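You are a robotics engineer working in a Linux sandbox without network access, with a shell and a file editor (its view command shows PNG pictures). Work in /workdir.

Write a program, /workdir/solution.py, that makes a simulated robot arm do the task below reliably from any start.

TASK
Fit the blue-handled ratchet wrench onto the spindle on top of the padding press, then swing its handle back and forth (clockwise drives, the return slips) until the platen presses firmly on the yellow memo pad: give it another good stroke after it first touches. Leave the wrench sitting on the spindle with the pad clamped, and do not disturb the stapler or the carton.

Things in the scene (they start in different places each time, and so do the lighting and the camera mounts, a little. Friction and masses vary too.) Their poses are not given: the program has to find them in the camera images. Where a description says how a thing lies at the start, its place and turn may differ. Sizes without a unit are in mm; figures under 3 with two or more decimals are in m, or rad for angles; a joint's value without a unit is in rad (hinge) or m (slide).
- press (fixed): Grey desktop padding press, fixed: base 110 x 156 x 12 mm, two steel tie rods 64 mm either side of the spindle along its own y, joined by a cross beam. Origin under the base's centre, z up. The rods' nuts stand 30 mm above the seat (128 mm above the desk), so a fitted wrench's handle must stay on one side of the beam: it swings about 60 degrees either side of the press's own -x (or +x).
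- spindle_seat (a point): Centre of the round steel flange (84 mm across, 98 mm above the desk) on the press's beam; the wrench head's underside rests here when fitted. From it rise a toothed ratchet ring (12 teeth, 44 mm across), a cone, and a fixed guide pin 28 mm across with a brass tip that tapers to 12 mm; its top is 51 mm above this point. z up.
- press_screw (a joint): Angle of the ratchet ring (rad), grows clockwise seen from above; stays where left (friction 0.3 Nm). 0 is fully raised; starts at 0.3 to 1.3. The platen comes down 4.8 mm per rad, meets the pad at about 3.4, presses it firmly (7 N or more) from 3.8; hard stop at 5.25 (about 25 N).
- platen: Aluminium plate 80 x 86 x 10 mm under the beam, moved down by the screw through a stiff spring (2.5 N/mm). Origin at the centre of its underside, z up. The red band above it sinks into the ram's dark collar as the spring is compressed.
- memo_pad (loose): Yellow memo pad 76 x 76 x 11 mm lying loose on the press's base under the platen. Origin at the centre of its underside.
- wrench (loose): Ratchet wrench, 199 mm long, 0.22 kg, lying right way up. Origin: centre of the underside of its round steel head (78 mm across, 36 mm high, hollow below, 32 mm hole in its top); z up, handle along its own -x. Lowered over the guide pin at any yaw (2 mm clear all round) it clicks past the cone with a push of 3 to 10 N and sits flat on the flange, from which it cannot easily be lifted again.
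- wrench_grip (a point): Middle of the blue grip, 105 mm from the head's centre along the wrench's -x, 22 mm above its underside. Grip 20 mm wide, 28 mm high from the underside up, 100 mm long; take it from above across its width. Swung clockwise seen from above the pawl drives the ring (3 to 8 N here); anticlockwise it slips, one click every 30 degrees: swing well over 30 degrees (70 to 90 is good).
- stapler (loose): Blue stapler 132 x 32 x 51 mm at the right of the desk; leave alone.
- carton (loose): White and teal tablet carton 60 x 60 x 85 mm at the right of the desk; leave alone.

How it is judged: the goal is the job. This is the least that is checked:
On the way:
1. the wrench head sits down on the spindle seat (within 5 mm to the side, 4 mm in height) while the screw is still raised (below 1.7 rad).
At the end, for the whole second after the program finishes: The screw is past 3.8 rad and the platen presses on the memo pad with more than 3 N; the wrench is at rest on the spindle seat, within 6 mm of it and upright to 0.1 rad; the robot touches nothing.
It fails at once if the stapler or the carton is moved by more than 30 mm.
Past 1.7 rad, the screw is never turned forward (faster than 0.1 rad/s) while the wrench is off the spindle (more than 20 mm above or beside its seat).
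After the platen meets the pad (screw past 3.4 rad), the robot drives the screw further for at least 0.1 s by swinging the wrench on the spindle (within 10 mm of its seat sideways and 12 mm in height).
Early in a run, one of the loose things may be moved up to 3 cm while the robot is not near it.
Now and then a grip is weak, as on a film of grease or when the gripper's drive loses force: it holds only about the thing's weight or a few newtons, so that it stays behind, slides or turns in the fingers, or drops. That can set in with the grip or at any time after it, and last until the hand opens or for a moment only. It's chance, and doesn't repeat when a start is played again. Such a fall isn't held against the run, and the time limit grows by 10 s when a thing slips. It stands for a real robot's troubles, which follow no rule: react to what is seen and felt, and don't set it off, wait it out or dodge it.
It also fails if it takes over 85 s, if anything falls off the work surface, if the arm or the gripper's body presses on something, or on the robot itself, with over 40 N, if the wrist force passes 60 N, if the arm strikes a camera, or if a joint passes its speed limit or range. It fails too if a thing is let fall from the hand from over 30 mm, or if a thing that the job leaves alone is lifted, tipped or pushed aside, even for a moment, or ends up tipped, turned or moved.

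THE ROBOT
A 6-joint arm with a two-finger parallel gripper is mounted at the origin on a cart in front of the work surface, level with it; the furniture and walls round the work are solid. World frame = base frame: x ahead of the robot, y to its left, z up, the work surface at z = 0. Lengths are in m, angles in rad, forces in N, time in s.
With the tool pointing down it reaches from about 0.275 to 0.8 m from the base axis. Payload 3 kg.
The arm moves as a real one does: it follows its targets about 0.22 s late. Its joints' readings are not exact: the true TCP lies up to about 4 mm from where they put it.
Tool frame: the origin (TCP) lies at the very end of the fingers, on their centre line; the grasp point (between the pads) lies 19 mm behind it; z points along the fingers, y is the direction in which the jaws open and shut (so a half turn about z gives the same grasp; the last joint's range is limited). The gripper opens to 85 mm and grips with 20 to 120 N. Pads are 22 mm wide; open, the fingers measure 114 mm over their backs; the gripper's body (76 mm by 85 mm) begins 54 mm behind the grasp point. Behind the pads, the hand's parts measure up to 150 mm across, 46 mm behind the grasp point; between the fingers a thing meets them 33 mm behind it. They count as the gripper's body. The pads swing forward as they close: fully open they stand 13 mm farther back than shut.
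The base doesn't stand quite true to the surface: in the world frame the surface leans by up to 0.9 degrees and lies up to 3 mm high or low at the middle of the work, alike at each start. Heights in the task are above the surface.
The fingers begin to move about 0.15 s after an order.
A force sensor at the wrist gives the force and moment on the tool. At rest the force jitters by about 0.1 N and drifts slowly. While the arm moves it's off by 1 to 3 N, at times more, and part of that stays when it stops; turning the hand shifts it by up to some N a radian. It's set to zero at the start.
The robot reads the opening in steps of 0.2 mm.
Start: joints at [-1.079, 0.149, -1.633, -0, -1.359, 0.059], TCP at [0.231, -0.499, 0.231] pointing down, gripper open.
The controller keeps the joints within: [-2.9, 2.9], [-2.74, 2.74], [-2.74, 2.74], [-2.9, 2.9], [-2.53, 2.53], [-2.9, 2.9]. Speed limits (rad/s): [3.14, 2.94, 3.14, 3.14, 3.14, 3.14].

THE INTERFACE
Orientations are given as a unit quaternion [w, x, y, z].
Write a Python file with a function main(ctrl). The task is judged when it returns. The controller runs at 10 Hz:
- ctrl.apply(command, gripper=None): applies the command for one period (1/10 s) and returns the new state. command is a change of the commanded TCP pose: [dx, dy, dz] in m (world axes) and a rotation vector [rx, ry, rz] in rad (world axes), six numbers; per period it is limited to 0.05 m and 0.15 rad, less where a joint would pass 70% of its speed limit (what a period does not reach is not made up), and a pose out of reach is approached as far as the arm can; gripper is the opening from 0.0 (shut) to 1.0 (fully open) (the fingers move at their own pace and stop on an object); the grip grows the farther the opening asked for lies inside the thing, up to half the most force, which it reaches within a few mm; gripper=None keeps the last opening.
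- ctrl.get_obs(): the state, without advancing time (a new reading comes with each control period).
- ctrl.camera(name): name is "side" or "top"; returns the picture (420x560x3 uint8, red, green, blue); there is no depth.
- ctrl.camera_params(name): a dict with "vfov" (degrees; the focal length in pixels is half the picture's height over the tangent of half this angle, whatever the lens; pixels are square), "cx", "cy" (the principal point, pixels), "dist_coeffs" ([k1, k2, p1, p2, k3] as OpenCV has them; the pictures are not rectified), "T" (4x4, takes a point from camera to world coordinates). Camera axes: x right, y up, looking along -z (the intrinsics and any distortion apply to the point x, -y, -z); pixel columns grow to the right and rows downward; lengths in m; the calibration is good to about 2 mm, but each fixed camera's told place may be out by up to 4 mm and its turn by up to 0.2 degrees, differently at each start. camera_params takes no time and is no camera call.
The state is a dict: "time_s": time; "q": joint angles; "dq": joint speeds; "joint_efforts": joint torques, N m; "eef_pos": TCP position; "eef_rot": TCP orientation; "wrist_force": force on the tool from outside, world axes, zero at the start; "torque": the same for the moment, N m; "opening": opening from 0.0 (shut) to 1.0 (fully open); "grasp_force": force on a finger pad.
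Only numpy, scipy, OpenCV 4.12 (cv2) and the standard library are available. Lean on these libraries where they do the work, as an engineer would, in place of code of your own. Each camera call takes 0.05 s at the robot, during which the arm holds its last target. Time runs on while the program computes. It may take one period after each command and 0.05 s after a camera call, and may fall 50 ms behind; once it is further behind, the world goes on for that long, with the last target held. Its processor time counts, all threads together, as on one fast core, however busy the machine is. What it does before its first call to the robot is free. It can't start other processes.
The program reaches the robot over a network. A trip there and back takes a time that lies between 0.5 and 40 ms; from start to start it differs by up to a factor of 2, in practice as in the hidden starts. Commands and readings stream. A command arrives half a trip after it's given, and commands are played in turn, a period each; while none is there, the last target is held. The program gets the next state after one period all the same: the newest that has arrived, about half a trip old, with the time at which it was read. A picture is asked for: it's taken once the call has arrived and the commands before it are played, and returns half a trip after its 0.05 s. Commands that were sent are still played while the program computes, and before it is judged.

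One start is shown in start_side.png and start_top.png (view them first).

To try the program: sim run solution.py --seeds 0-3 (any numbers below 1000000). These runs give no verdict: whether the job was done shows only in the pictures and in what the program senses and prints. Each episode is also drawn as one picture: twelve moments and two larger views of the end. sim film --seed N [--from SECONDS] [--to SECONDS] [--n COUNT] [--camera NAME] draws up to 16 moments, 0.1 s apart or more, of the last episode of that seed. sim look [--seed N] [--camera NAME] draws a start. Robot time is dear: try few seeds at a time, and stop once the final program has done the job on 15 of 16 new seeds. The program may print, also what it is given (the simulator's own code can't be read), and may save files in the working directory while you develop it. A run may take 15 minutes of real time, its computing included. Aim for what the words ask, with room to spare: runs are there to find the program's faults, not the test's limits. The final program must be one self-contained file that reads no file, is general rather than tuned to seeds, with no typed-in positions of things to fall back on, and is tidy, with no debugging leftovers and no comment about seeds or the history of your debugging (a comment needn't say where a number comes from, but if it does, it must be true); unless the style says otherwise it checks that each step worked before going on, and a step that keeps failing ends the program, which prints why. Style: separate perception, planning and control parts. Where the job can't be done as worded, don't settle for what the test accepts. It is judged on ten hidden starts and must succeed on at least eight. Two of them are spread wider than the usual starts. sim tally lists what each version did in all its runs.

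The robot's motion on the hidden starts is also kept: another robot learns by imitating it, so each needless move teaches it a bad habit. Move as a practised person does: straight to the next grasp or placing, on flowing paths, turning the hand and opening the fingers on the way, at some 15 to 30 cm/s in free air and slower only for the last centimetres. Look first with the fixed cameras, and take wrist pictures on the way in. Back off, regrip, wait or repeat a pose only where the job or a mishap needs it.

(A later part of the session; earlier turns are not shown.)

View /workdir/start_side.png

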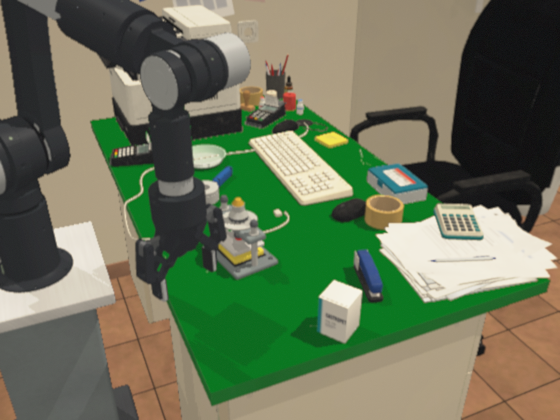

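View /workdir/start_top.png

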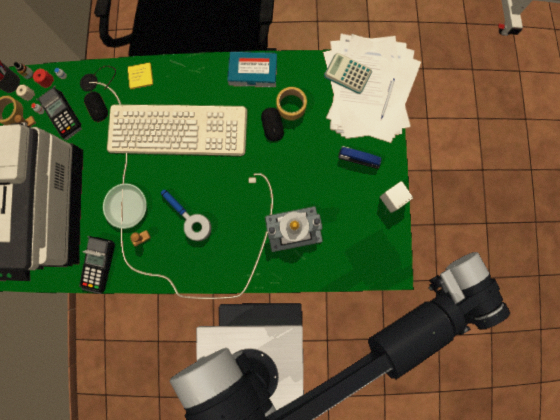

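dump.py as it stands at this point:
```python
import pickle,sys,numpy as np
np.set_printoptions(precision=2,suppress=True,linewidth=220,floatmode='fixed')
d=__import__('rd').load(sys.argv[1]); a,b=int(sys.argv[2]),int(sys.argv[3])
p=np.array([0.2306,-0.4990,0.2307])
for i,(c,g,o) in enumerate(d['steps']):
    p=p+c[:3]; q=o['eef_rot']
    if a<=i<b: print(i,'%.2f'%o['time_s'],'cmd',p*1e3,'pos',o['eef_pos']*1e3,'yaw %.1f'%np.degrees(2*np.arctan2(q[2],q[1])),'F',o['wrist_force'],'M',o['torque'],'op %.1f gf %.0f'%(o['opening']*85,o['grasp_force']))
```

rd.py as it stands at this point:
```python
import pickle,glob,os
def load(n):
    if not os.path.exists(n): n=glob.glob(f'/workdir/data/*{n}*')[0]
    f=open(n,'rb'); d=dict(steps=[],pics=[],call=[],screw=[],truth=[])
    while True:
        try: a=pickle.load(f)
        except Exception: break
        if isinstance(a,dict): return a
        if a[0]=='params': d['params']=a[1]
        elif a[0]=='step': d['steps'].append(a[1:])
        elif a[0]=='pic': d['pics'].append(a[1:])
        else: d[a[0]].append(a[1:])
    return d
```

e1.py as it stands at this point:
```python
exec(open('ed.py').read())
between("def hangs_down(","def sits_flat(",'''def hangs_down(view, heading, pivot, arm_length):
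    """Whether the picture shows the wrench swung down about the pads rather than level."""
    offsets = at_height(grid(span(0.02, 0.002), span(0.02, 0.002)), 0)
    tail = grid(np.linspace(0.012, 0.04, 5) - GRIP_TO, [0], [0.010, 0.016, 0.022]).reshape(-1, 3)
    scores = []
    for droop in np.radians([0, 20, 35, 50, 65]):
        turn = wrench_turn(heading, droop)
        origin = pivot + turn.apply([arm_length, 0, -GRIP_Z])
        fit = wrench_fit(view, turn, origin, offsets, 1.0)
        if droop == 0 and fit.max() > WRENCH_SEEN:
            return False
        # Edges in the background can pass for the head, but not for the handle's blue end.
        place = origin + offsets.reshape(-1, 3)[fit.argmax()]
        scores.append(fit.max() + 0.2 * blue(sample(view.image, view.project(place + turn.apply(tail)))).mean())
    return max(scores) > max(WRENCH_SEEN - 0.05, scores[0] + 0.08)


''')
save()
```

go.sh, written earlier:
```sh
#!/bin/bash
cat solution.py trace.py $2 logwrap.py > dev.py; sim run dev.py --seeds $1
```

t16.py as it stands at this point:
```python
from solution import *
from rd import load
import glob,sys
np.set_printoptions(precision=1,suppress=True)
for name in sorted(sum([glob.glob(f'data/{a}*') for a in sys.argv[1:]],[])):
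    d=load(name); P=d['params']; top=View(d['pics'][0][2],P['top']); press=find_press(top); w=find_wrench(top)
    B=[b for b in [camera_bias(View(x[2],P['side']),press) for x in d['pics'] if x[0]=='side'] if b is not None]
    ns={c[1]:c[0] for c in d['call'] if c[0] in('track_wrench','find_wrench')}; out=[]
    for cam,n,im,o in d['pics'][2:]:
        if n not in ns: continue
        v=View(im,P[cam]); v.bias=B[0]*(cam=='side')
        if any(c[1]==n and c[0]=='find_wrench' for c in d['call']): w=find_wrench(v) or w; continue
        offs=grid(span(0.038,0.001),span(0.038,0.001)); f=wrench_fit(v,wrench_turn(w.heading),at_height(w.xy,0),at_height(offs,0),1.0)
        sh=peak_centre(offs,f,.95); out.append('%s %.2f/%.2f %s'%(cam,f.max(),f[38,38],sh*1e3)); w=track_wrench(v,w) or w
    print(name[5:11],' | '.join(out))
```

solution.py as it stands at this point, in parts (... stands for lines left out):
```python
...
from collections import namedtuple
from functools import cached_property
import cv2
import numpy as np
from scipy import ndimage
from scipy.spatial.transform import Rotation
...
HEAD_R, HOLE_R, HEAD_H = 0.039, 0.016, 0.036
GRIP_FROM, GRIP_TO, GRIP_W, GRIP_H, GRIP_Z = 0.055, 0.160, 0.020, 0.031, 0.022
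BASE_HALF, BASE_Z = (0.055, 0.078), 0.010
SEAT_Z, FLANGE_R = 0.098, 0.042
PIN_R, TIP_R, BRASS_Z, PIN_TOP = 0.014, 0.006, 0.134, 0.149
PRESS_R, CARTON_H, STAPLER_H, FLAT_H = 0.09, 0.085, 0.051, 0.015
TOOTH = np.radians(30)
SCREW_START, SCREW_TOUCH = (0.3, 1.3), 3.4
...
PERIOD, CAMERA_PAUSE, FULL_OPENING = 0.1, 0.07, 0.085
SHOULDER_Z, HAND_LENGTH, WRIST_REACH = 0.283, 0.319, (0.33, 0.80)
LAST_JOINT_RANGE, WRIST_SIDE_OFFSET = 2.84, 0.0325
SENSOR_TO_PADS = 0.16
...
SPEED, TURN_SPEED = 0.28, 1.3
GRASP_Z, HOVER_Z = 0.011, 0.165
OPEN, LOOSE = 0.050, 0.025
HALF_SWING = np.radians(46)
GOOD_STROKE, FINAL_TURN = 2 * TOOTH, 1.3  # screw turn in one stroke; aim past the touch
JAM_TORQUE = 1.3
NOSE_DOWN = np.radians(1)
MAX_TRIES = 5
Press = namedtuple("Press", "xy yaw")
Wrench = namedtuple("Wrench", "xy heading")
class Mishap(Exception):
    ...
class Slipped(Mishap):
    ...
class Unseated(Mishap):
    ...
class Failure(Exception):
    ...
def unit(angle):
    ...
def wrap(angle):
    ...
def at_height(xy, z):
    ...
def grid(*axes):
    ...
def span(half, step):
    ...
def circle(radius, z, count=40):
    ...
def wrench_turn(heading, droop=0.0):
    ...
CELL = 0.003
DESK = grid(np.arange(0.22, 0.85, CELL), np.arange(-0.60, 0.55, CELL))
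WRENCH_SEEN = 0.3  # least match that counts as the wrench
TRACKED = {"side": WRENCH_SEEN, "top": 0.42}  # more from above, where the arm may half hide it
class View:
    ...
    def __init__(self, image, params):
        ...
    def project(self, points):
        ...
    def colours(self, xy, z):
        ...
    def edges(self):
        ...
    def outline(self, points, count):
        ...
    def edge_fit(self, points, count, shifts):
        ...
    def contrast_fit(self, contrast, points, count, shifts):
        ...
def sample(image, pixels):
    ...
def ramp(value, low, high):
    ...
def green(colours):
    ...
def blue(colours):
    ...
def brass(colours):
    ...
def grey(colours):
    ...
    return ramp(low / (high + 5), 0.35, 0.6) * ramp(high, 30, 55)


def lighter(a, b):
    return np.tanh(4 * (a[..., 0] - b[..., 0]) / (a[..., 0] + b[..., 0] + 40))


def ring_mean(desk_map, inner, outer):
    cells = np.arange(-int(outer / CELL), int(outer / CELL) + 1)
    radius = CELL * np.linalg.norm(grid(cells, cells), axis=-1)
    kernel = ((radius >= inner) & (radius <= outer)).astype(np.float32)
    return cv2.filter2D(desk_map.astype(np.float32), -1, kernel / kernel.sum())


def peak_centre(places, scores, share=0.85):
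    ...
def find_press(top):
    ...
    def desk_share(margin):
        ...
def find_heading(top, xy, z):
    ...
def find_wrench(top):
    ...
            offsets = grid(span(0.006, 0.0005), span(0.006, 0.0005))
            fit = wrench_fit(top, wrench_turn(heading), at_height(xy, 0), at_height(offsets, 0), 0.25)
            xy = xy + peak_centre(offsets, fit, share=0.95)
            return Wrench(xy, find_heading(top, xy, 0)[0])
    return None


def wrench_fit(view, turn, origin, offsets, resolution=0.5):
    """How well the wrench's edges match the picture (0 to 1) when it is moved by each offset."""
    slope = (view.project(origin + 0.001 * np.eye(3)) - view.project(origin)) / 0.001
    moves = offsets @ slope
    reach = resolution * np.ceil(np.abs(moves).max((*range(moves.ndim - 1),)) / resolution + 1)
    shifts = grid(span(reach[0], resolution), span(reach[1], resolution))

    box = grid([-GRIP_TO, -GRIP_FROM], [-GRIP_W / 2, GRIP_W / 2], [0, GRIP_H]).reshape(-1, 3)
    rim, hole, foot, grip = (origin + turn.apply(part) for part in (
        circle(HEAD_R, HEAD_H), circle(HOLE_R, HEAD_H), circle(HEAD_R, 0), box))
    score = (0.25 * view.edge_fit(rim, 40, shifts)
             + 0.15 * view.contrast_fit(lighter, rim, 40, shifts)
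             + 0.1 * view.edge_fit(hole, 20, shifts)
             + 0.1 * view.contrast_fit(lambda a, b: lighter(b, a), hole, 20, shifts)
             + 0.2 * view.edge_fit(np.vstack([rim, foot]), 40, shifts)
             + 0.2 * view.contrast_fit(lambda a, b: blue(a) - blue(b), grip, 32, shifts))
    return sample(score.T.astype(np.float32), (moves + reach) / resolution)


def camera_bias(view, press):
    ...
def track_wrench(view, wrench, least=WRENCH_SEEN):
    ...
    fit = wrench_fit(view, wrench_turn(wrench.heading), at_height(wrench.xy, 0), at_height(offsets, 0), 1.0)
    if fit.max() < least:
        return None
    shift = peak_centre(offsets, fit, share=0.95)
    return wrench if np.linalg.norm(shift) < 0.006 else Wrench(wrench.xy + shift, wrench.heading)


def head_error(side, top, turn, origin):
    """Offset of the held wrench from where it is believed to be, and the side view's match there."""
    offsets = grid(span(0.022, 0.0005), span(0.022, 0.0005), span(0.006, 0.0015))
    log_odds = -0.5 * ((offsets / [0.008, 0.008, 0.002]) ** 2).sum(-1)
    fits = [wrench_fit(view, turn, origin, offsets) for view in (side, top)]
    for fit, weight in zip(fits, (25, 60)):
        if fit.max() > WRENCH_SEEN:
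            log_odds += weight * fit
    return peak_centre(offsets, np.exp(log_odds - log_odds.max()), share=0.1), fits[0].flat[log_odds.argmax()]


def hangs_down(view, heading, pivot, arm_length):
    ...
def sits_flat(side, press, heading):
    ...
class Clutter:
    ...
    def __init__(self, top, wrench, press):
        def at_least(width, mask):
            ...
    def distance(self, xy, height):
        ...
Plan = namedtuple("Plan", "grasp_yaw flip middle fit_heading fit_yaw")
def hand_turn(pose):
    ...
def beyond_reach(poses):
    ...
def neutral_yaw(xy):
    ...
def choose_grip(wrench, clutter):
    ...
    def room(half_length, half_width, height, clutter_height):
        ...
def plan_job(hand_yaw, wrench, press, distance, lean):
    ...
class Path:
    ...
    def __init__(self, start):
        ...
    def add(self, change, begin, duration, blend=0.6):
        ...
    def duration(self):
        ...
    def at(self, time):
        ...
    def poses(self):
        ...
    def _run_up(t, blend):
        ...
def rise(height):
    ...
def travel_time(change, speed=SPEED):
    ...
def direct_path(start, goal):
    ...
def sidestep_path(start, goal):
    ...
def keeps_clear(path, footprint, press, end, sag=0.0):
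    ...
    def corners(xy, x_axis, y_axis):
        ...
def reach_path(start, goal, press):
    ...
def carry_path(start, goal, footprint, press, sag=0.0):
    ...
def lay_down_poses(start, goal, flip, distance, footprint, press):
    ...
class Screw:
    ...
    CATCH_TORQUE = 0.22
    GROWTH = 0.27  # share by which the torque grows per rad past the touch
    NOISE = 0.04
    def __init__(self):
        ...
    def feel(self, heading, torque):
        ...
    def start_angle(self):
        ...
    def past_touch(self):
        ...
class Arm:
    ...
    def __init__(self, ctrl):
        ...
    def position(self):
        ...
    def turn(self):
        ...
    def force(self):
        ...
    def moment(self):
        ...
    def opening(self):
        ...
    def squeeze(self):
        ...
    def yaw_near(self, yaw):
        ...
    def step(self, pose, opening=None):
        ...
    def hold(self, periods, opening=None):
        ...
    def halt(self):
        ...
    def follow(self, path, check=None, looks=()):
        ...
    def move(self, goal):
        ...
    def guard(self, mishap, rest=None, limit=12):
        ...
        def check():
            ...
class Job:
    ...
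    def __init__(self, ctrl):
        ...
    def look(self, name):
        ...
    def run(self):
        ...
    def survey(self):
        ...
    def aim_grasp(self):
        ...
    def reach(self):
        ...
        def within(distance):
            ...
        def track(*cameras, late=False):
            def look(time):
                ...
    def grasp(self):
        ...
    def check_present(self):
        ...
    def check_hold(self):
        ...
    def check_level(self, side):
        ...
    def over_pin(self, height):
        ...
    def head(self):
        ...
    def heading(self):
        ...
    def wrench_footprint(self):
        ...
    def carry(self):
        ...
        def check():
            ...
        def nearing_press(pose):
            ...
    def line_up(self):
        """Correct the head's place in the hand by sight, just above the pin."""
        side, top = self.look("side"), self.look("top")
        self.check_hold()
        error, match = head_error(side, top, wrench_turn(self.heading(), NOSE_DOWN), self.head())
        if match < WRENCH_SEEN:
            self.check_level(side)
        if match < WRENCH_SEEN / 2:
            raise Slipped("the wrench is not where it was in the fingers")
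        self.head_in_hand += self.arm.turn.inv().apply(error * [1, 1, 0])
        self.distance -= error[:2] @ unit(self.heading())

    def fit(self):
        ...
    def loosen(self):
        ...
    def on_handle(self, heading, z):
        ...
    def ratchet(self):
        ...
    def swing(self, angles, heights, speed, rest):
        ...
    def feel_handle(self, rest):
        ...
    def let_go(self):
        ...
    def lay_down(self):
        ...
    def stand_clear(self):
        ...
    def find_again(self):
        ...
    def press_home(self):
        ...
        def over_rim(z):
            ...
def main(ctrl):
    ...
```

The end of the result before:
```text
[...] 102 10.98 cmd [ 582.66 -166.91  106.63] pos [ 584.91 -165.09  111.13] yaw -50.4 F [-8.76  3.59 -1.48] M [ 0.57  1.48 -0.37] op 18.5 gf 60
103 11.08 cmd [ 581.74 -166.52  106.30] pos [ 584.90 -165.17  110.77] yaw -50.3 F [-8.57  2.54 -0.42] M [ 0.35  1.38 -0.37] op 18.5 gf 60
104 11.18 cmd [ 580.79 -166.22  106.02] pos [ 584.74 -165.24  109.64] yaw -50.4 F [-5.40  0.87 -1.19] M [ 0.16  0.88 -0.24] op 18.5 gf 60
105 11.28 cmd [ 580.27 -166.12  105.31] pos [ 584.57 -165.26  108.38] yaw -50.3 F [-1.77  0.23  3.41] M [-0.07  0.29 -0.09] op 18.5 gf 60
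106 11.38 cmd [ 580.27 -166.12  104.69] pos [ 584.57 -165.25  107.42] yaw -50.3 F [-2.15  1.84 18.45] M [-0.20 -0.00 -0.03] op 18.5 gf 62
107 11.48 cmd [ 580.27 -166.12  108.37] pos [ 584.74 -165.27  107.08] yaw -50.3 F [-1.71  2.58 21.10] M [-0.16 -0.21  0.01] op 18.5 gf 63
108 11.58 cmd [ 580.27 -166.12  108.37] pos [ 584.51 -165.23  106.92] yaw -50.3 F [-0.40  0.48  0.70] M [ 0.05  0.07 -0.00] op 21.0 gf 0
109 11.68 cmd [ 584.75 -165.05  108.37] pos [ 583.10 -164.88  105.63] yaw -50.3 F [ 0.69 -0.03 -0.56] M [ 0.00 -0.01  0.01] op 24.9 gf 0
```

```bash
cd /workdir && md5sum solution.py && cp solution.py v4.py && cat > h.py <<'E'

def _stop(s): raise Failure('dev stop')
Job.carry=_stop; Job.find_again=_stop
E
./go.sh 3012 h.py | cut -c1-170; L=$(ls -t data | head -1); python dump.py $L 24 36 | cut -c1-150; python t16.py $L r28615; python - "$L" <<'E'
import sys
from solution import *
from rd import load
T=[]
for n,sel in ((sys.argv[1],lambda p:p[1]>0),('r28615',lambda p:p[1] in(26,59,111))):
    d=load(n); top=View(d['pics'][0][2],d['params']['top']); pr=find_press(top); w=find_wrench(top)
    for p in filter(sel,d['pics']):
        v=View(p[2],d['params'][p[0]]); c=at_height(w.xy,.02) if p[1]<40 else at_height(pr.xy,.15); u=v.project(c).astype(int)
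        t=np.pad(p[2],((50,50),(50,50),(0,0)))[u[1]:u[1]+100,u[0]:u[0]+100,::-1]
        t=cv2.resize(t,(400,400),interpolation=cv2.INTER_CUBIC); cv2.putText(t,f'{n[:6]} {p[0]} {p[1]}',(2,14),0,.55,(0,255,255)); T.append(t)
while len(T)%4: T.append(T[0]*0)
cv2.imwrite('z.png',np.vstack([np.hstack(T[i:i+4]) for i in range(0,len(T),4)]))
E
```

View /workdir/z.png

```text
1e737dc891ae2615e2f63efdfafe50e4  solution.py
seed 3012: ran (5.53 s, 0.07 s of it while the program computed)
  peaks (forces smoothed over 0.04 s; joint_speed as a share of its limit): {'wrist_N': 20.16, 'joint_speed': 0.29}
  printed:
    log /workdir/data/r29936_31436.pkl
    [0 0.1s] find_press Press(xy=array([ 0.4889, -0.1414]), yaw=np.float64(-0.06358960275261122))
    [0 0.1s] find_wrench (Wrench(xy=array([0.5174, 0.0909]), heading=np.float64(-3.1253936516051426)), [0.82])
    [0 0.2s] plan_job (array([ 0.0162,  3.1416,  3.078 ,  2.2752, -0.8664]), np.float64(0.08))
    [17 2.0s] track_wrench ('top', array([0., 0.]), [0.82])
    [23 2.6s] track_wrench ('side', array([0., 0.]), [0.5])
    [27 3.1s] track_wrench ('side', array([0., 0.]), [0.47])
    [38 4.2s] Stopped: dev stop.
seed 3012 drawn, picture: /workdir/pics/film_85_3012.png
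1 run
24 2.84 cmd [436.66  87.75 108.61] pos [425.65  60.17 148.44] yaw -2.0 F [0.52 0.21 1.61] M [ 0.03 -0.00 -0.01] op 50.1 gf 0
25 2.94 cmd [437.31  89.59  89.58] pos [430.64  73.32 133.48] yaw -0.6 F [0.81 1.13 0.66] M [ 0.03  0.01 -0.02] op 50.1 gf 0
26 3.04 cmd [437.33  89.65  57.60] pos [436.48  82.39 118.30] yaw 0.3 F [ 0.01 -0.52  2.00] M [ 0.04 -0.01 -0.01] op 50.1 gf 0
27 3.21 cmd [437.33  89.65  40.17] pos [439.91  88.53  83.63] yaw 0.9 F [ 0.48  0.67 -0.85] M [ 0.01 -0.01 -0.01] op 50.1 gf 0
28 3.31 cmd [437.33  89.65  26.21] pos [439.57  89.37  66.66] yaw 1.0 F [-0.72 -0.38  1.15] M [ 0.00  0.01 -0.02] op 50.1 gf 0
29 3.41 cmd [437.33  89.65  16.93] pos [440.18  89.92  51.45] yaw 1.1 F [ 0.61  1.21 -0.02] M [ 0.00 -0.00 -0.00] op 50.1 gf 0
30 3.51 cmd [437.33  89.65  12.28] pos [440.14  90.05  37.90] yaw 1.1 F [0.45 0.91 1.17] M [ 0.00  0.00 -0.02] op 50.1 gf 0
31 3.61 cmd [437.33  89.65  11.00] pos [439.42  89.88  26.51] yaw 1.0 F [-0.66  0.40  0.16] M [ 0.00  0.02 -0.02] op 50.1 gf 0
32 3.71 cmd [437.33  89.65  10.95] pos [438.36  89.59  18.68] yaw 1.0 F [ 0.22 -0.34 -0.22] M [ 0.00  0.02 -0.02] op 50.1 gf 0
33 3.81 cmd [437.33  89.65  10.95] pos [437.86  89.46  14.75] yaw 1.0 F [ 0.06 -0.21 -0.28] M [ 0.01  0.00 -0.01] op 50.1 gf 0
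34 3.91 cmd [437.33  89.65  10.95] pos [437.76  89.47  13.15] yaw 1.0 F [ 0.35  0.34 -0.10] M [ 0.01  0.00 -0.01] op 50.1 gf 0
35 4.01 cmd [437.33  89.65  13.95] pos [437.76  89.48  12.54] yaw 0.9 F [ 0.56  0.26 -0.25] M [ 0.00 -0.01 -0.02] op 46.4 gf 0
r28615 top 0.73/0.73 [-0.1 -0.5] | side 0.53/0.16 [  9.2 -10.9] | side 0.31/0.31 [-1.5 -1. ]
r29936 top 0.82/0.82 [-0.1  0.1] | side 0.50/0.47 [-3.3  1.3] | side 0.47/0.44 [-3.2  0.6]
```

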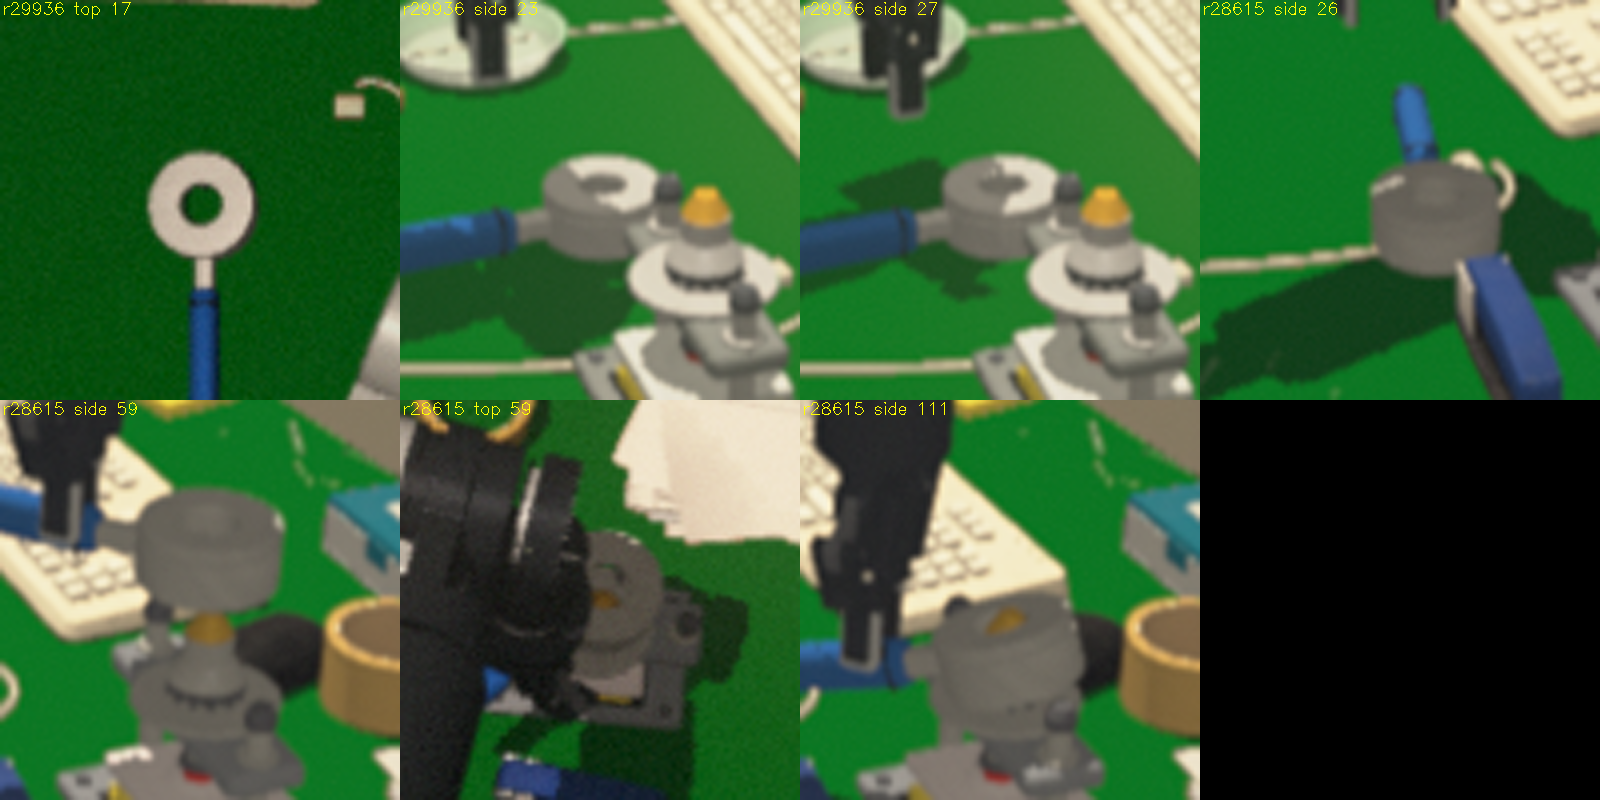

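```bash
cd /workdir && cat > e1.py <<'E'
exec(open('ed.py').read())
rep("def wrench_fit(view, turn, origin, offsets, resolution=0.5):","def wrench_fit(view, turn, origin, offsets, resolution=0.5, grip_share=0.2):")
between("    score = (0.25 * view.edge_fit(rim","    return sample(score.T",'''    head_fit = (5 * view.edge_fit(rim, 40, shifts) + 3 * view.contrast_fit(lighter, rim, 40, shifts)
                + 2 * view.edge_fit(hole, 20, shifts) + 2 * view.contrast_fit(darker, hole, 20, shifts)
                + 4 * view.edge_fit(np.vstack([rim, foot]), 40, shifts)) / 16
    grip_fit = view.contrast_fit(lambda a, b: blue(a) - blue(b), grip, 32, shifts)
    score = (1 - grip_share) * head_fit + grip_share * grip_fit
''')
rep('''def ring_mean(''','''def darker(a, b):
    return lighter(b, a)


def warmth(colours):
    return (colours[..., 0] - colours[..., 2]) / (colours[..., 0] + 15)


def ring_mean(''')
save()
E
python e1.py; cat > t20.py <<'E'
from solution import *
from rd import load
import glob,sys
np.set_printoptions(precision=1,suppress=True,linewidth=220,floatmode='fixed')
TR=[];
for n in sorted(glob.glob('data/r2[5-9]*')):
    d=load(n); P=d['params']
    if not d['call']: continue
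    top=View(d['pics'][0][2],P['top']); press=find_press(top); w=find_wrench(top)
    b=[b for b in [camera_bias(View(x[2],P['side']),press) for x in d['pics'][:6] if x[0]=='side'] if b is not None]; b=b[0] if b else np.zeros(2)
    def view(k,c):
        v=View([p for p in d['pics'] if p[1]==k and p[0]==c][-1][2],P[c]); v.bias=b*(c=='side'); return v
    for nm,k,a in d['call']:
        if nm=='head_error' and 'h' in sys.argv[1] and n>'data/r26':
            offs=grid(span(.022,.0005),span(.022,.0005),np.arange(-.021,.0061,.0015))
            F=[wrench_fit(view(k,c),*a,offs) for c in('side','top')]; out=[]
            for least,wt in((.3,60),(.2,60),(.2,30)):
                lo=-.5*((offs[...,:2]/.008)**2).sum(-1)-np.minimum(.5*(offs[...,2]/.002)**2,6)+25*F[0]+wt*F[1]*(F[1].max()>least)
                out.append(peak_centre(offs,np.exp(lo-lo.max()),.1)*1e3)
            S=d['steps']; j=next((i for i in range(k,len(S)) if S[i][1]>0),None)
            y=(S[j][2]['eef_pos']-S[k+10][2]['eef_pos'])[:2]*1e3 if j and j<k+60 else None
            print(n[5:11],k,'%.2f %.2f'%(F[0].max(),F[1].max()),*out,'yield',y)
        if nm=='sits_flat' and 's' in sys.argv[1]:
            v=view(k,'side'); o=at_height(press.xy,0)
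            tip=o+np.vstack([circle(.008,.138),circle(.004,.141),circle(.004,.145)]); ring=o+circle(.028,.134)
            wt=warmth(sample(v.image,v.project(tip))); ref=np.median(warmth(sample(v.image,v.project(ring))))
            offs=grid(span(.005,.001),span(.003,.001),span(.002,.001))
            f=[wrench_fit(v,wrench_turn(a[-1],-t),at_height(press.xy,SEAT_Z+HEAD_R*np.sin(t)),offs).max() for t in np.radians([0,12,20,28])]
            print(n[5:11],k,sits_flat(v,press,a[-1]),'flat %.2f tipped %.2f old %.2f new %.2f  ref %.2f p10 %.2f'%(f[0],max(f[1:]),brass(sample(v.image,v.project(tip))).mean(),ramp(wt-ref,.12,.22).mean(),ref,np.percentile(wt-ref,10)))
    if 't' in sys.argv[1] and n>'data/r266':
        out=[]
        ks=[c[1] for c in d['call'] if c[0]=='track_wrench' and c[1]<40]
        for cam,k,im,o in d['pics']:
            if k not in ks: continue
            v=view(k,cam); offs=grid(span(.038,.001),span(.038,.001))
            if cam=='side':
                row=[]
                for occ in(0,1):
                    if occ:
                        u=v.project(at_height(track_wrench(v,w).xy,.02)); im2=im.copy(); pc=v.project(at_height(press.xy,.1)).astype(int); a0=(u+[9,5]).astype(int)
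                        im2[a0[1]-14:a0[1]+14,a0[0]-17:a0[0]+17]=im[pc[1]-14:pc[1]+14,pc[0]-17:pc[0]+17]; v=View(im2,P[cam]); v.bias=b
                    for gs in(.2,.5):
                        f=wrench_fit(v,wrench_turn(w.heading),at_height(w.xy,0),at_height(offs,0),1.,gs); sh=peak_centre(offs,f,.95)
                        far=np.linalg.norm(offs-sh,axis=-1)>.015
                        row.append('%.2f/%.2f %s'%(f.max(),f[far].max(),sh*1e3))
                print(n[5:11],k,' | '.join(row))
            w=track_wrench(view(k,cam),w) or w
E
python t20.py h; python t20.py s
```

```bash
cd /workdir && python t20.py t
```

```text
r25281 163 True flat 0.55 tipped 0.22 old 1.00 new 1.00  ref 0.12 p10 0.52
r25281 349 True flat 0.49 tipped 0.36 old 1.00 new 1.00  ref 0.12 p10 0.52
r25281 109 True flat 0.32 tipped 0.13 old 1.00 new 1.00  ref 0.11 p10 0.52
r25281 351 False flat 0.12 tipped 0.17 old 0.66 new 0.85  ref 0.11 p10 0.05
r25281 401 False flat 0.13 tipped 0.49 old 0.67 new 0.85  ref 0.11 p10 0.05
r25281 473 False flat 0.14 tipped 0.44 old 0.62 new 0.83  ref 0.11 p10 0.04
r25281 500 False flat 0.13 tipped 0.47 old 0.63 new 0.83  ref 0.11 p10 0.04
r25281 558 False flat 0.14 tipped 0.43 old 0.63 new 0.82  ref 0.11 p10 0.04
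r25281 585 False flat 0.13 tipped 0.49 old 0.63 new 0.83  ref 0.11 p10 0.04
r25281 645 False flat 0.14 tipped 0.38 old 0.66 new 0.85  ref 0.11 p10 0.05
r25281 81 True flat 0.33 tipped 0.32 old 1.00 new 1.00  ref 0.11 p10 0.51
r25281 265 True flat 0.43 tipped 0.25 old 1.00 new 1.00  ref 0.11 p10 0.53
r25282 97 True flat 0.52 tipped 0.34 old 1.00 new 1.00  ref 0.13 p10 0.58
r25282 268 True flat 0.47 tipped 0.25 old 1.00 new 1.00  ref 0.16 p10 0.57
r26255 83 True flat 0.35 tipped 0.13 old 1.00 new 1.00  ref 0.11 p10 0.51
r26255 273 True flat 0.30 tipped 0.22 old 1.00 new 1.00  ref 0.11 p10 0.52
r26296 95 True flat 0.52 tipped 0.36 old 1.00 new 1.00  ref 0.10 p10 0.55
r26296 271 True flat 0.38 tipped 0.19 old 1.00 new 1.00  ref 0.09 p10 0.52
r26296 92 True flat 0.55 tipped 0.37 old 1.00 new 1.00  ref 0.11 p10 0.56
r26296 293 True flat 0.51 tipped 0.27 old 1.00 new 1.00  ref 0.10 p10 0.56
r26296 81 True flat 0.44 tipped 0.23 old 1.00 new 1.00  ref 0.06 p10 0.56
r26296 273 True flat 0.44 tipped 0.32 old 1.00 new 1.00  ref 0.06 p10 0.57
r26296 82 True flat 0.46 tipped 0.23 old 1.00 new 1.00  ref 0.13 p10 0.52
r26296 313 True flat 0.47 tipped 0.34 old 1.00 new 1.00  ref 0.12 p10 0.52
r26331 87 True flat 0.29 tipped 0.20 old 1.00 new 1.00  ref 0.13 p10 0.51
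r26331 294 True flat 0.26 tipped 0.17 old 1.00 new 1.00  ref 0.13 p10 0.50
r26617 95 True flat 0.53 tipped 0.36 old 1.00 new 1.00  ref 0.10 p10 0.57
r26617 231 True flat 0.46 tipped 0.27 old 1.00 new 1.00  ref 0.10 p10 0.56
r26652 94 True flat 0.52 tipped 0.36 old 1.00 new 1.00  ref 0.10 p10 0.55
r26652 227 True flat 0.38 tipped 0.19 old 1.00 new 1.00  ref 0.09 p10 0.52
r26653 84 True flat 0.29 tipped 0.18 old 1.00 new 1.00  ref 0.13 p10 0.51
r26653 186 True flat 0.25 tipped 0.16 old 0.97 new 1.00  ref 0.13 p10 0.44
r26690 93 True flat 0.39 tipped 0.32 old 0.97 new 1.00  ref 0.09 p10 0.47
r26690 226 True flat 0.26 tipped 0.28 old 0.63 new 1.00  ref 0.08 p10 0.38
r26849 88 False flat 0.18 tipped 0.48 old 0.00 new 0.00  ref 0.10 p10 -0.01
r26849 116 False flat 0.04 tipped 0.06 old 0.00 new 0.00  ref 0.09 p10 -0.03
r26849 188 True flat 0.27 tipped 0.29 old 0.95 new 1.00  ref 0.10 p10 0.45
r26849 324 True flat 0.42 tipped 0.25 old 0.96 new 1.00  ref 0.10 p10 0.47
r26998 157 True flat 0.57 tipped 0.35 old 1.00 new 1.00  ref 0.07 p10 0.59
r26998 295 True flat 0.51 tipped 0.28 old 1.00 new 1.00  ref 0.07 p10 0.59
r27040 213 True flat 0.49 tipped 0.37 old 1.00 new 1.00  ref 0.08 p10 0.58
r27040 351 True flat 0.41 tipped 0.21 old 1.00 new 1.00  ref 0.09 p10 0.57
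r27142 166 True flat 0.49 tipped 0.37 old 1.00 new 1.00  ref 0.08 p10 0.58
r27142 304 True flat 0.41 tipped 0.21 old 1.00 new 1.00  ref 0.09 p10 0.57
r27340 189 True flat 0.49 tipped 0.34 old 1.00 new 1.00  ref 0.08 p10 0.59
r27340 333 True flat 0.48 tipped 0.26 old 1.00 new 1.00  ref 0.08 p10 0.59
r27531 88 False flat 0.18 tipped 0.48 old 0.00 new 0.00  ref 0.10 p10 -0.01
r27531 97 False flat 0.19 tipped 0.48 old 0.00 new 0.00  ref 0.10 p10 -0.01
r27531 163 True flat 0.26 tipped 0.29 old 0.94 new 1.00  ref 0.11 p10 0.44
r27531 301 True flat 0.42 tipped 0.26 old 0.97 new 1.00  ref 0.10 p10 0.47
r27733 96 True flat 0.50 tipped 0.23 old 1.00 new 1.00  ref 0.08 p10 0.60
r27733 162 False flat 0.21 tipped 0.41 old 0.04 new 0.14  ref 0.07 p10 0.00
r27733 222 False flat 0.19 tipped 0.40 old 0.04 new 0.14  ref 0.07 p10 0.00
r27899 99 False flat 0.20 tipped 0.41 old 0.00 new 0.00  ref 0.07 p10 -0.00
r27899 107 False flat 0.20 tipped 0.39 old 0.01 new 0.11  ref 0.07 p10 -0.00
r27899 174 True flat 0.54 tipped 0.25 old 1.00 new 1.00  ref 0.08 p10 0.61
r27957 96 True flat 0.50 tipped 0.24 old 1.00 new 1.00  ref 0.08 p10 0.60
r27957 292 True flat 0.51 tipped 0.36 old 1.00 new 1.00  ref 0.08 p10 0.61
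r28599 87 True flat 0.42 tipped 0.24 old 1.00 new 1.00  ref 0.15 p10 0.50
r28615 111 False flat 0.15 tipped 0.26 old 0.60 new 0.81  ref 0.12 p10 0.00
Traceback (most recent call last):
  File "/workdir/t20.py", line 20, in <module>
    S=d['steps']; j=next((i for i in range(k,len(S)) if S[i][1]>0),None)
                    ~~~~^^^^^^^^^^^^^^^^^^^^^^^^^^^^^^^^^^^^^^^^^^^^^^^^
  File "/workdir/t20.py", line 20, in <genexpr>
    S=d['steps']; j=next((i for i in range(k,len(S)) if S[i][1]>0),None)
                                                        ^^^^^^^^^
TypeError: '>' not supported between instances of 'NoneType' and 'int'
```

```text
r26617 27 0.52/0.29 [ 0.5 -3.8] | 0.41/0.31 [ 1.4 -6.3] | 0.33/0.22 [-1.8  1.3] | 0.27/0.22 [-1.9  1.2]
r26617 31 0.64/0.30 [-14.4  -9.3] | 0.48/0.27 [-16.4  -7.4] | 0.37/0.25 [-15.0  -3.5] | 0.31/0.24 [-15.5  -3.2]
r26652 24 0.57/0.27 [1.0 0.5] | 0.38/0.29 [-3.0 -2.1] | 0.31/0.27 [4.1 7.7] | 0.26/0.24 [  5.3 -32.0]
r26652 28 0.57/0.26 [0.9 0.5] | 0.37/0.25 [-0.8  0.3] | 0.31/0.25 [3.5 7.0] | 0.25/0.25 [  4.9 -14.6]
r26653 16 0.54/0.16 [ 0.4 -3.4] | 0.35/0.13 [-0.4 -3.4] | 0.35/0.20 [ 0.7 -1.2] | 0.24/0.13 [-0.4 -0.6]
r26653 20 0.54/0.15 [ 0.2 -3.1] | 0.35/0.13 [-0.8 -2.8] | 0.36/0.19 [ 0.7 -1.3] | 0.24/0.12 [-0.7 -1.3]
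r26690 17 0.67/0.24 [ 1.5 -3.1] | 0.51/0.24 [ 1.1 -3.5] | 0.45/0.22 [ 2.2 -2.8] | 0.37/0.21 [ 1.3 -3.1]
r26690 22 0.64/0.20 [ 6.0 18.8] | 0.46/0.21 [ 5.8 18.9] | 0.42/0.23 [ 6.4 19.0] | 0.32/0.21 [ 5.9 19.0]
r26849 18 0.57/0.21 [ 0.4 -0.3] | 0.41/0.30 [1.2 3.3] | 0.37/0.24 [1.5 3.8] | 0.33/0.28 [0.5 4.5]
r26849 22 0.57/0.21 [ 0.4 -0.3] | 0.41/0.30 [1.2 3.3] | 0.37/0.24 [1.5 3.8] | 0.33/0.28 [0.5 4.5]
r26954 24 0.55/0.27 [-14.9   7.4] | 0.40/0.32 [-18.8   3.0] | 0.34/0.25 [-13.3  13.4] | 0.27/0.26 [-13.3  17.1]
r26954 28 0.60/0.29 [-0.1 -1.4] | 0.46/0.30 [-3.2 -4.3] | 0.34/0.27 [1.9 5.3] | 0.27/0.25 [-1.0 -0.0]
r26998 24 0.55/0.27 [-14.9   7.3] | 0.40/0.32 [-18.8   2.9] | 0.34/0.25 [-13.3  13.2] | 0.27/0.26 [-13.2  17.0]
r26998 28 0.60/0.29 [-0.1 -1.4] | 0.46/0.30 [-3.2 -4.3] | 0.34/0.27 [1.8 5.3] | 0.27/0.26 [0.8 0.2]
r27040 26 0.60/0.28 [ 0.2 -0.8] | 0.51/0.31 [ 0.2 -0.5] | 0.30/0.22 [-0.5  1.2] | 0.30/0.21 [2.1 6.6]
r27040 30 0.51/0.27 [ 0.2 -1.0] | 0.46/0.33 [ 0.1 -0.2] | 0.30/0.21 [1.5 3.4] | 0.32/0.21 [2.5 6.7]
r27142 26 0.60/0.29 [ 0.2 -0.7] | 0.51/0.32 [ 0.2 -0.4] | 0.30/0.22 [-0.5  1.3] | 0.30/0.21 [2.3 7.0]
r27142 30 0.51/0.27 [ 0.3 -0.8] | 0.46/0.32 [0.2 0.0] | 0.30/0.21 [1.5 3.6] | 0.32/0.21 [2.5 6.9]
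r27197 26 0.60/0.28 [ 0.2 -0.8] | 0.51/0.31 [ 0.2 -0.5] | 0.30/0.22 [-0.5  1.2] | 0.30/0.21 [2.1 6.4]
r27197 30 0.51/0.27 [ 0.3 -1.0] | 0.46/0.32 [ 0.1 -0.1] | 0.30/0.21 [1.5 3.3] | 0.32/0.21 [2.4 6.5]
r27248 26 0.60/0.29 [ 0.2 -0.7] | 0.51/0.32 [ 0.2 -0.4] | 0.30/0.22 [-0.5  1.3] | 0.30/0.21 [2.3 7.0]
r27248 30 0.51/0.27 [ 0.3 -0.8] | 0.46/0.32 [0.2 0.0] | 0.30/0.21 [1.5 3.6] | 0.32/0.21 [2.5 6.9]
r27249 23 0.58/0.25 [21.7 -4.8] | 0.49/0.30 [21.2 -5.2] | 0.39/0.25 [22.3 -2.3] | 0.37/0.29 [22.1 -2.0]
r27249 27 0.67/0.25 [ 0.1 -0.3] | 0.55/0.29 [-0.1 -0.6] | 0.42/0.26 [1.7 3.0] | 0.39/0.29 [1.0 2.0]
r27340 18 0.61/0.27 [-1.9 -3.0] | 0.41/0.30 [ 0.9 -1.3] | 0.32/0.26 [1.8 0.5] | 0.31/0.28 [4.0 2.6]
r27340 21 0.61/0.26 [-2.2 -3.3] | 0.42/0.28 [-4.2 -6.4] | 0.28/0.28 [ 6.6 -3.2] | 0.30/0.27 [-0.8 -7.1]
r27508 18 0.61/0.27 [-1.9 -3.0] | 0.41/0.30 [ 0.9 -1.3] | 0.32/0.26 [1.8 0.5] | 0.31/0.28 [4.0 2.6]
r27508 21 0.61/0.26 [-2.2 -3.3] | 0.42/0.28 [-4.2 -6.4] | 0.28/0.28 [ 6.6 -3.2] | 0.30/0.27 [-0.8 -7.1]
r27531 18 0.57/0.21 [ 0.4 -0.3] | 0.41/0.30 [1.2 3.3] | 0.37/0.24 [1.5 3.8] | 0.33/0.28 [0.5 4.5]
r27531 22 0.57/0.21 [ 0.4 -0.3] | 0.41/0.30 [1.2 3.3] | 0.37/0.24 [1.5 3.8] | 0.33/0.28 [0.5 4.5]
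r27733 28 0.62/0.33 [ 0.7 -0.9] | 0.48/0.41 [3.4 3.6] | 0.35/0.25 [4.3 5.2] | 0.36/0.28 [5.3 4.7]
r27733 32 0.62/0.33 [ 0.7 -0.9] | 0.49/0.42 [3.8 4.1] | 0.35/0.25 [4.5 5.2] | 0.37/0.27 [5.5 4.6]
r27899 28 0.62/0.33 [ 0.5 -0.9] | 0.48/0.41 [3.3 3.8] | 0.35/0.25 [4.1 5.3] | 0.36/0.28 [5.1 4.8]
r27899 32 0.62/0.33 [ 0.6 -1.0] | 0.49/0.42 [3.7 4.0] | 0.35/0.25 [4.4 5.2] | 0.37/0.27 [5.4 4.6]
r27957 28 0.62/0.33 [ 0.6 -0.9] | 0.48/0.41 [3.4 3.6] | 0.35/0.25 [4.3 5.3] | 0.36/0.28 [5.3 4.7]
r27957 32 0.62/0.33 [ 0.7 -0.9] | 0.49/0.42 [3.7 4.1] | 0.35/0.25 [4.4 5.2] | 0.36/0.27 [5.5 4.7]
r28223 17 0.64/0.25 [-24.7 -14.0] | 0.47/0.33 [-23.7 -10.5] | 0.43/0.28 [-28.2  -9.7] | 0.38/0.30 [-28.0  -9.5]
r28223 21 0.64/0.25 [ 0.1 -0.3] | 0.45/0.29 [-0.1  3.6] | 0.42/0.29 [-2.7  4.2] | 0.37/0.28 [-2.6  5.0]
r28599 15 0.64/0.24 [-2.8 -1.5] | 0.46/0.29 [-3.1  1.7] | 0.39/0.25 [-3.0  3.8] | 0.35/0.27 [-2.4  4.2]
r28599 19 0.63/0.24 [-20.5  13.3] | 0.43/0.30 [-20.4  17.5] | 0.37/0.30 [-22.5  17.8] | 0.33/0.29 [-23.4  19.0]
r28615 22 0.53/0.25 [  9.2 -10.9] | 0.45/0.25 [  8.7 -11.5] | 0.33/0.23 [12.2 -5.8] | 0.32/0.28 [11.3 -5.7]
r28615 26 0.31/0.19 [-1.5 -1.0] | 0.30/0.22 [-1.8 -3.4] | 0.23/0.19 [1.1 0.7] | 0.27/0.24 [ -3.0 -11.3]
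r29936 23 0.50/0.30 [-3.3  1.3] | 0.38/0.29 [-0.3  5.5] | 0.38/0.26 [2.5 5.2] | 0.35/0.26 [3.1 6.4]
r29936 27 0.47/0.29 [-3.2  0.6] | 0.36/0.29 [-0.5  5.5] | 0.37/0.25 [2.3 5.0] | 0.34/0.26 [2.4 6.1]
```

```bash
cd /workdir && sed -i 's/if S\[i\]\[1\]>0),None)/if S[i][1]),None)/' t20.py && python t20.py h
```

```text
r26255 60 0.60 0.39 [ 1.2 -7.3 -0.4] [ 1.2 -7.3 -0.4] [ 1.8 -7.3 -0.4] yield [0.1 0.5]
r26296 69 0.58 0.53 [ 8.2 -7.4  0.2] [ 8.2 -7.4  0.2] [ 7.7 -7.1  0.1] yield [0.9 0.0]
r26296 65 0.63 0.56 [-13.3  -8.4   0.1] [-13.3  -8.4   0.1] [-13.3  -8.3   0.1] yield [-0.7  1.1]
r26296 58 0.62 0.56 [ 1.6  1.4 -1.8] [ 1.6  1.4 -1.8] [ 1.4  1.0 -1.7] yield [0.3 0.1]
r26296 58 0.54 0.65 [ 9.5 -5.6 -0.4] [ 9.5 -5.6 -0.4] [ 9.4 -5.7 -0.4] yield [0.6 0.1]
r26331 61 0.51 0.47 [ 2.6 -1.3 -1.1] [ 2.6 -1.3 -1.1] [ 2.7 -1.4 -1.1] yield [-0.1  0.8]
r26617 69 0.63 0.56 [ 1.4 -0.4  0.2] [ 1.4 -0.4  0.2] [ 1.2 -0.3  0.2] yield [ 0.3 -0.1]
r26652 68 0.59 0.53 [ 7.8 -7.4  0.4] [ 7.8 -7.4  0.4] [ 7.4 -7.1  0.3] yield [ 0.7 -0.2]
r26653 61 0.51 0.46 [ 2.6 -1.4 -1.5] [ 2.6 -1.4 -1.5] [ 2.7 -1.6 -1.5] yield [0.3 0.1]
r26690 70 0.59 0.64 [ 7.6  1.9 -1.6] [ 7.6  1.9 -1.6] [ 7.6  1.7 -1.6] yield [ 0.5 -0.2]
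r26849 58 0.35 0.42 [-0.7  0.2 -0.6] [-0.7  0.2 -0.6] [-1.1  0.2 -0.6] yield [-0.6 -0.4]
r26954 63 0.11 0.40 [-12.6   4.6  -0.2] [-12.6   4.6  -0.2] [-12.2   4.4  -0.3] yield [ -3.5 -34.6]
r26998 131 0.64 0.53 [-0.8 -0.9  1.5] [-0.8 -0.9  1.5] [-0.5 -0.6  1.4] yield [ 0.3 -0.1]
r27040 188 0.44 0.57 [ 4.9 -1.3  0.5] [ 4.9 -1.3  0.5] [ 4.7 -1.2  0.5] yield [0.3 0.2]
r27142 141 0.44 0.57 [ 4.3 -1.7  0.7] [ 4.3 -1.7  0.7] [ 4.0 -1.6  0.7] yield [0.4 1.1]
r27340 55 0.23 0.46 [-6.3 -5.5 -0.1] [-6.3 -5.5 -0.1] [-6.2 -5.2 -0.1] yield [-7.3 46.1]
r27340 165 0.62 0.61 [-1.5  5.3 -1.6] [-1.5  5.3 -1.6] [-1.4  5.0 -1.5] yield [-0.2 -0.3]
r27508 55 0.23 0.46 [-6.3 -5.5 -0.1] [-6.3 -5.5 -0.1] [-6.2 -5.2 -0.1] yield [0.3 1.2]
r27531 58 0.35 0.42 [-0.7  0.2 -0.6] [-0.7  0.2 -0.6] [-1.1  0.2 -0.6] yield [-0.6 -0.5]
r27733 69 0.48 0.38 [-1.4  0.5  1.3] [-1.4  0.5  1.3] [-1.3  0.7  1.3] yield [ 0.5 -0.2]
r27899 69 0.45 0.36 [-2.1  0.7 -7.4] [-2.1  0.7 -7.4] [-2.4  0.3 -6.7] yield [0.2 0.3]
r27957 69 0.47 0.38 [-1.4  0.2  1.5] [-1.4  0.2  1.5] [-1.4  0.5  1.4] yield [ 0.5 -0.2]
r28223 61 0.63 0.61 [ 8.0 -9.5 -1.6] [ 8.0 -9.5 -1.6] [ 7.9 -9.5 -1.6] yield None
r28599 64 0.66 0.42 [ 7.0 -3.1 -1.3] [ 7.0 -3.1 -1.3] [ 7.1 -3.3 -1.3] yield [0.5 0.2]
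r28615 59 0.34 0.29 [1.3 3.7 0.5] [-1.6  1.0  1.3] [-1.3  1.1  1.3] yield [5.7 3.8]
```

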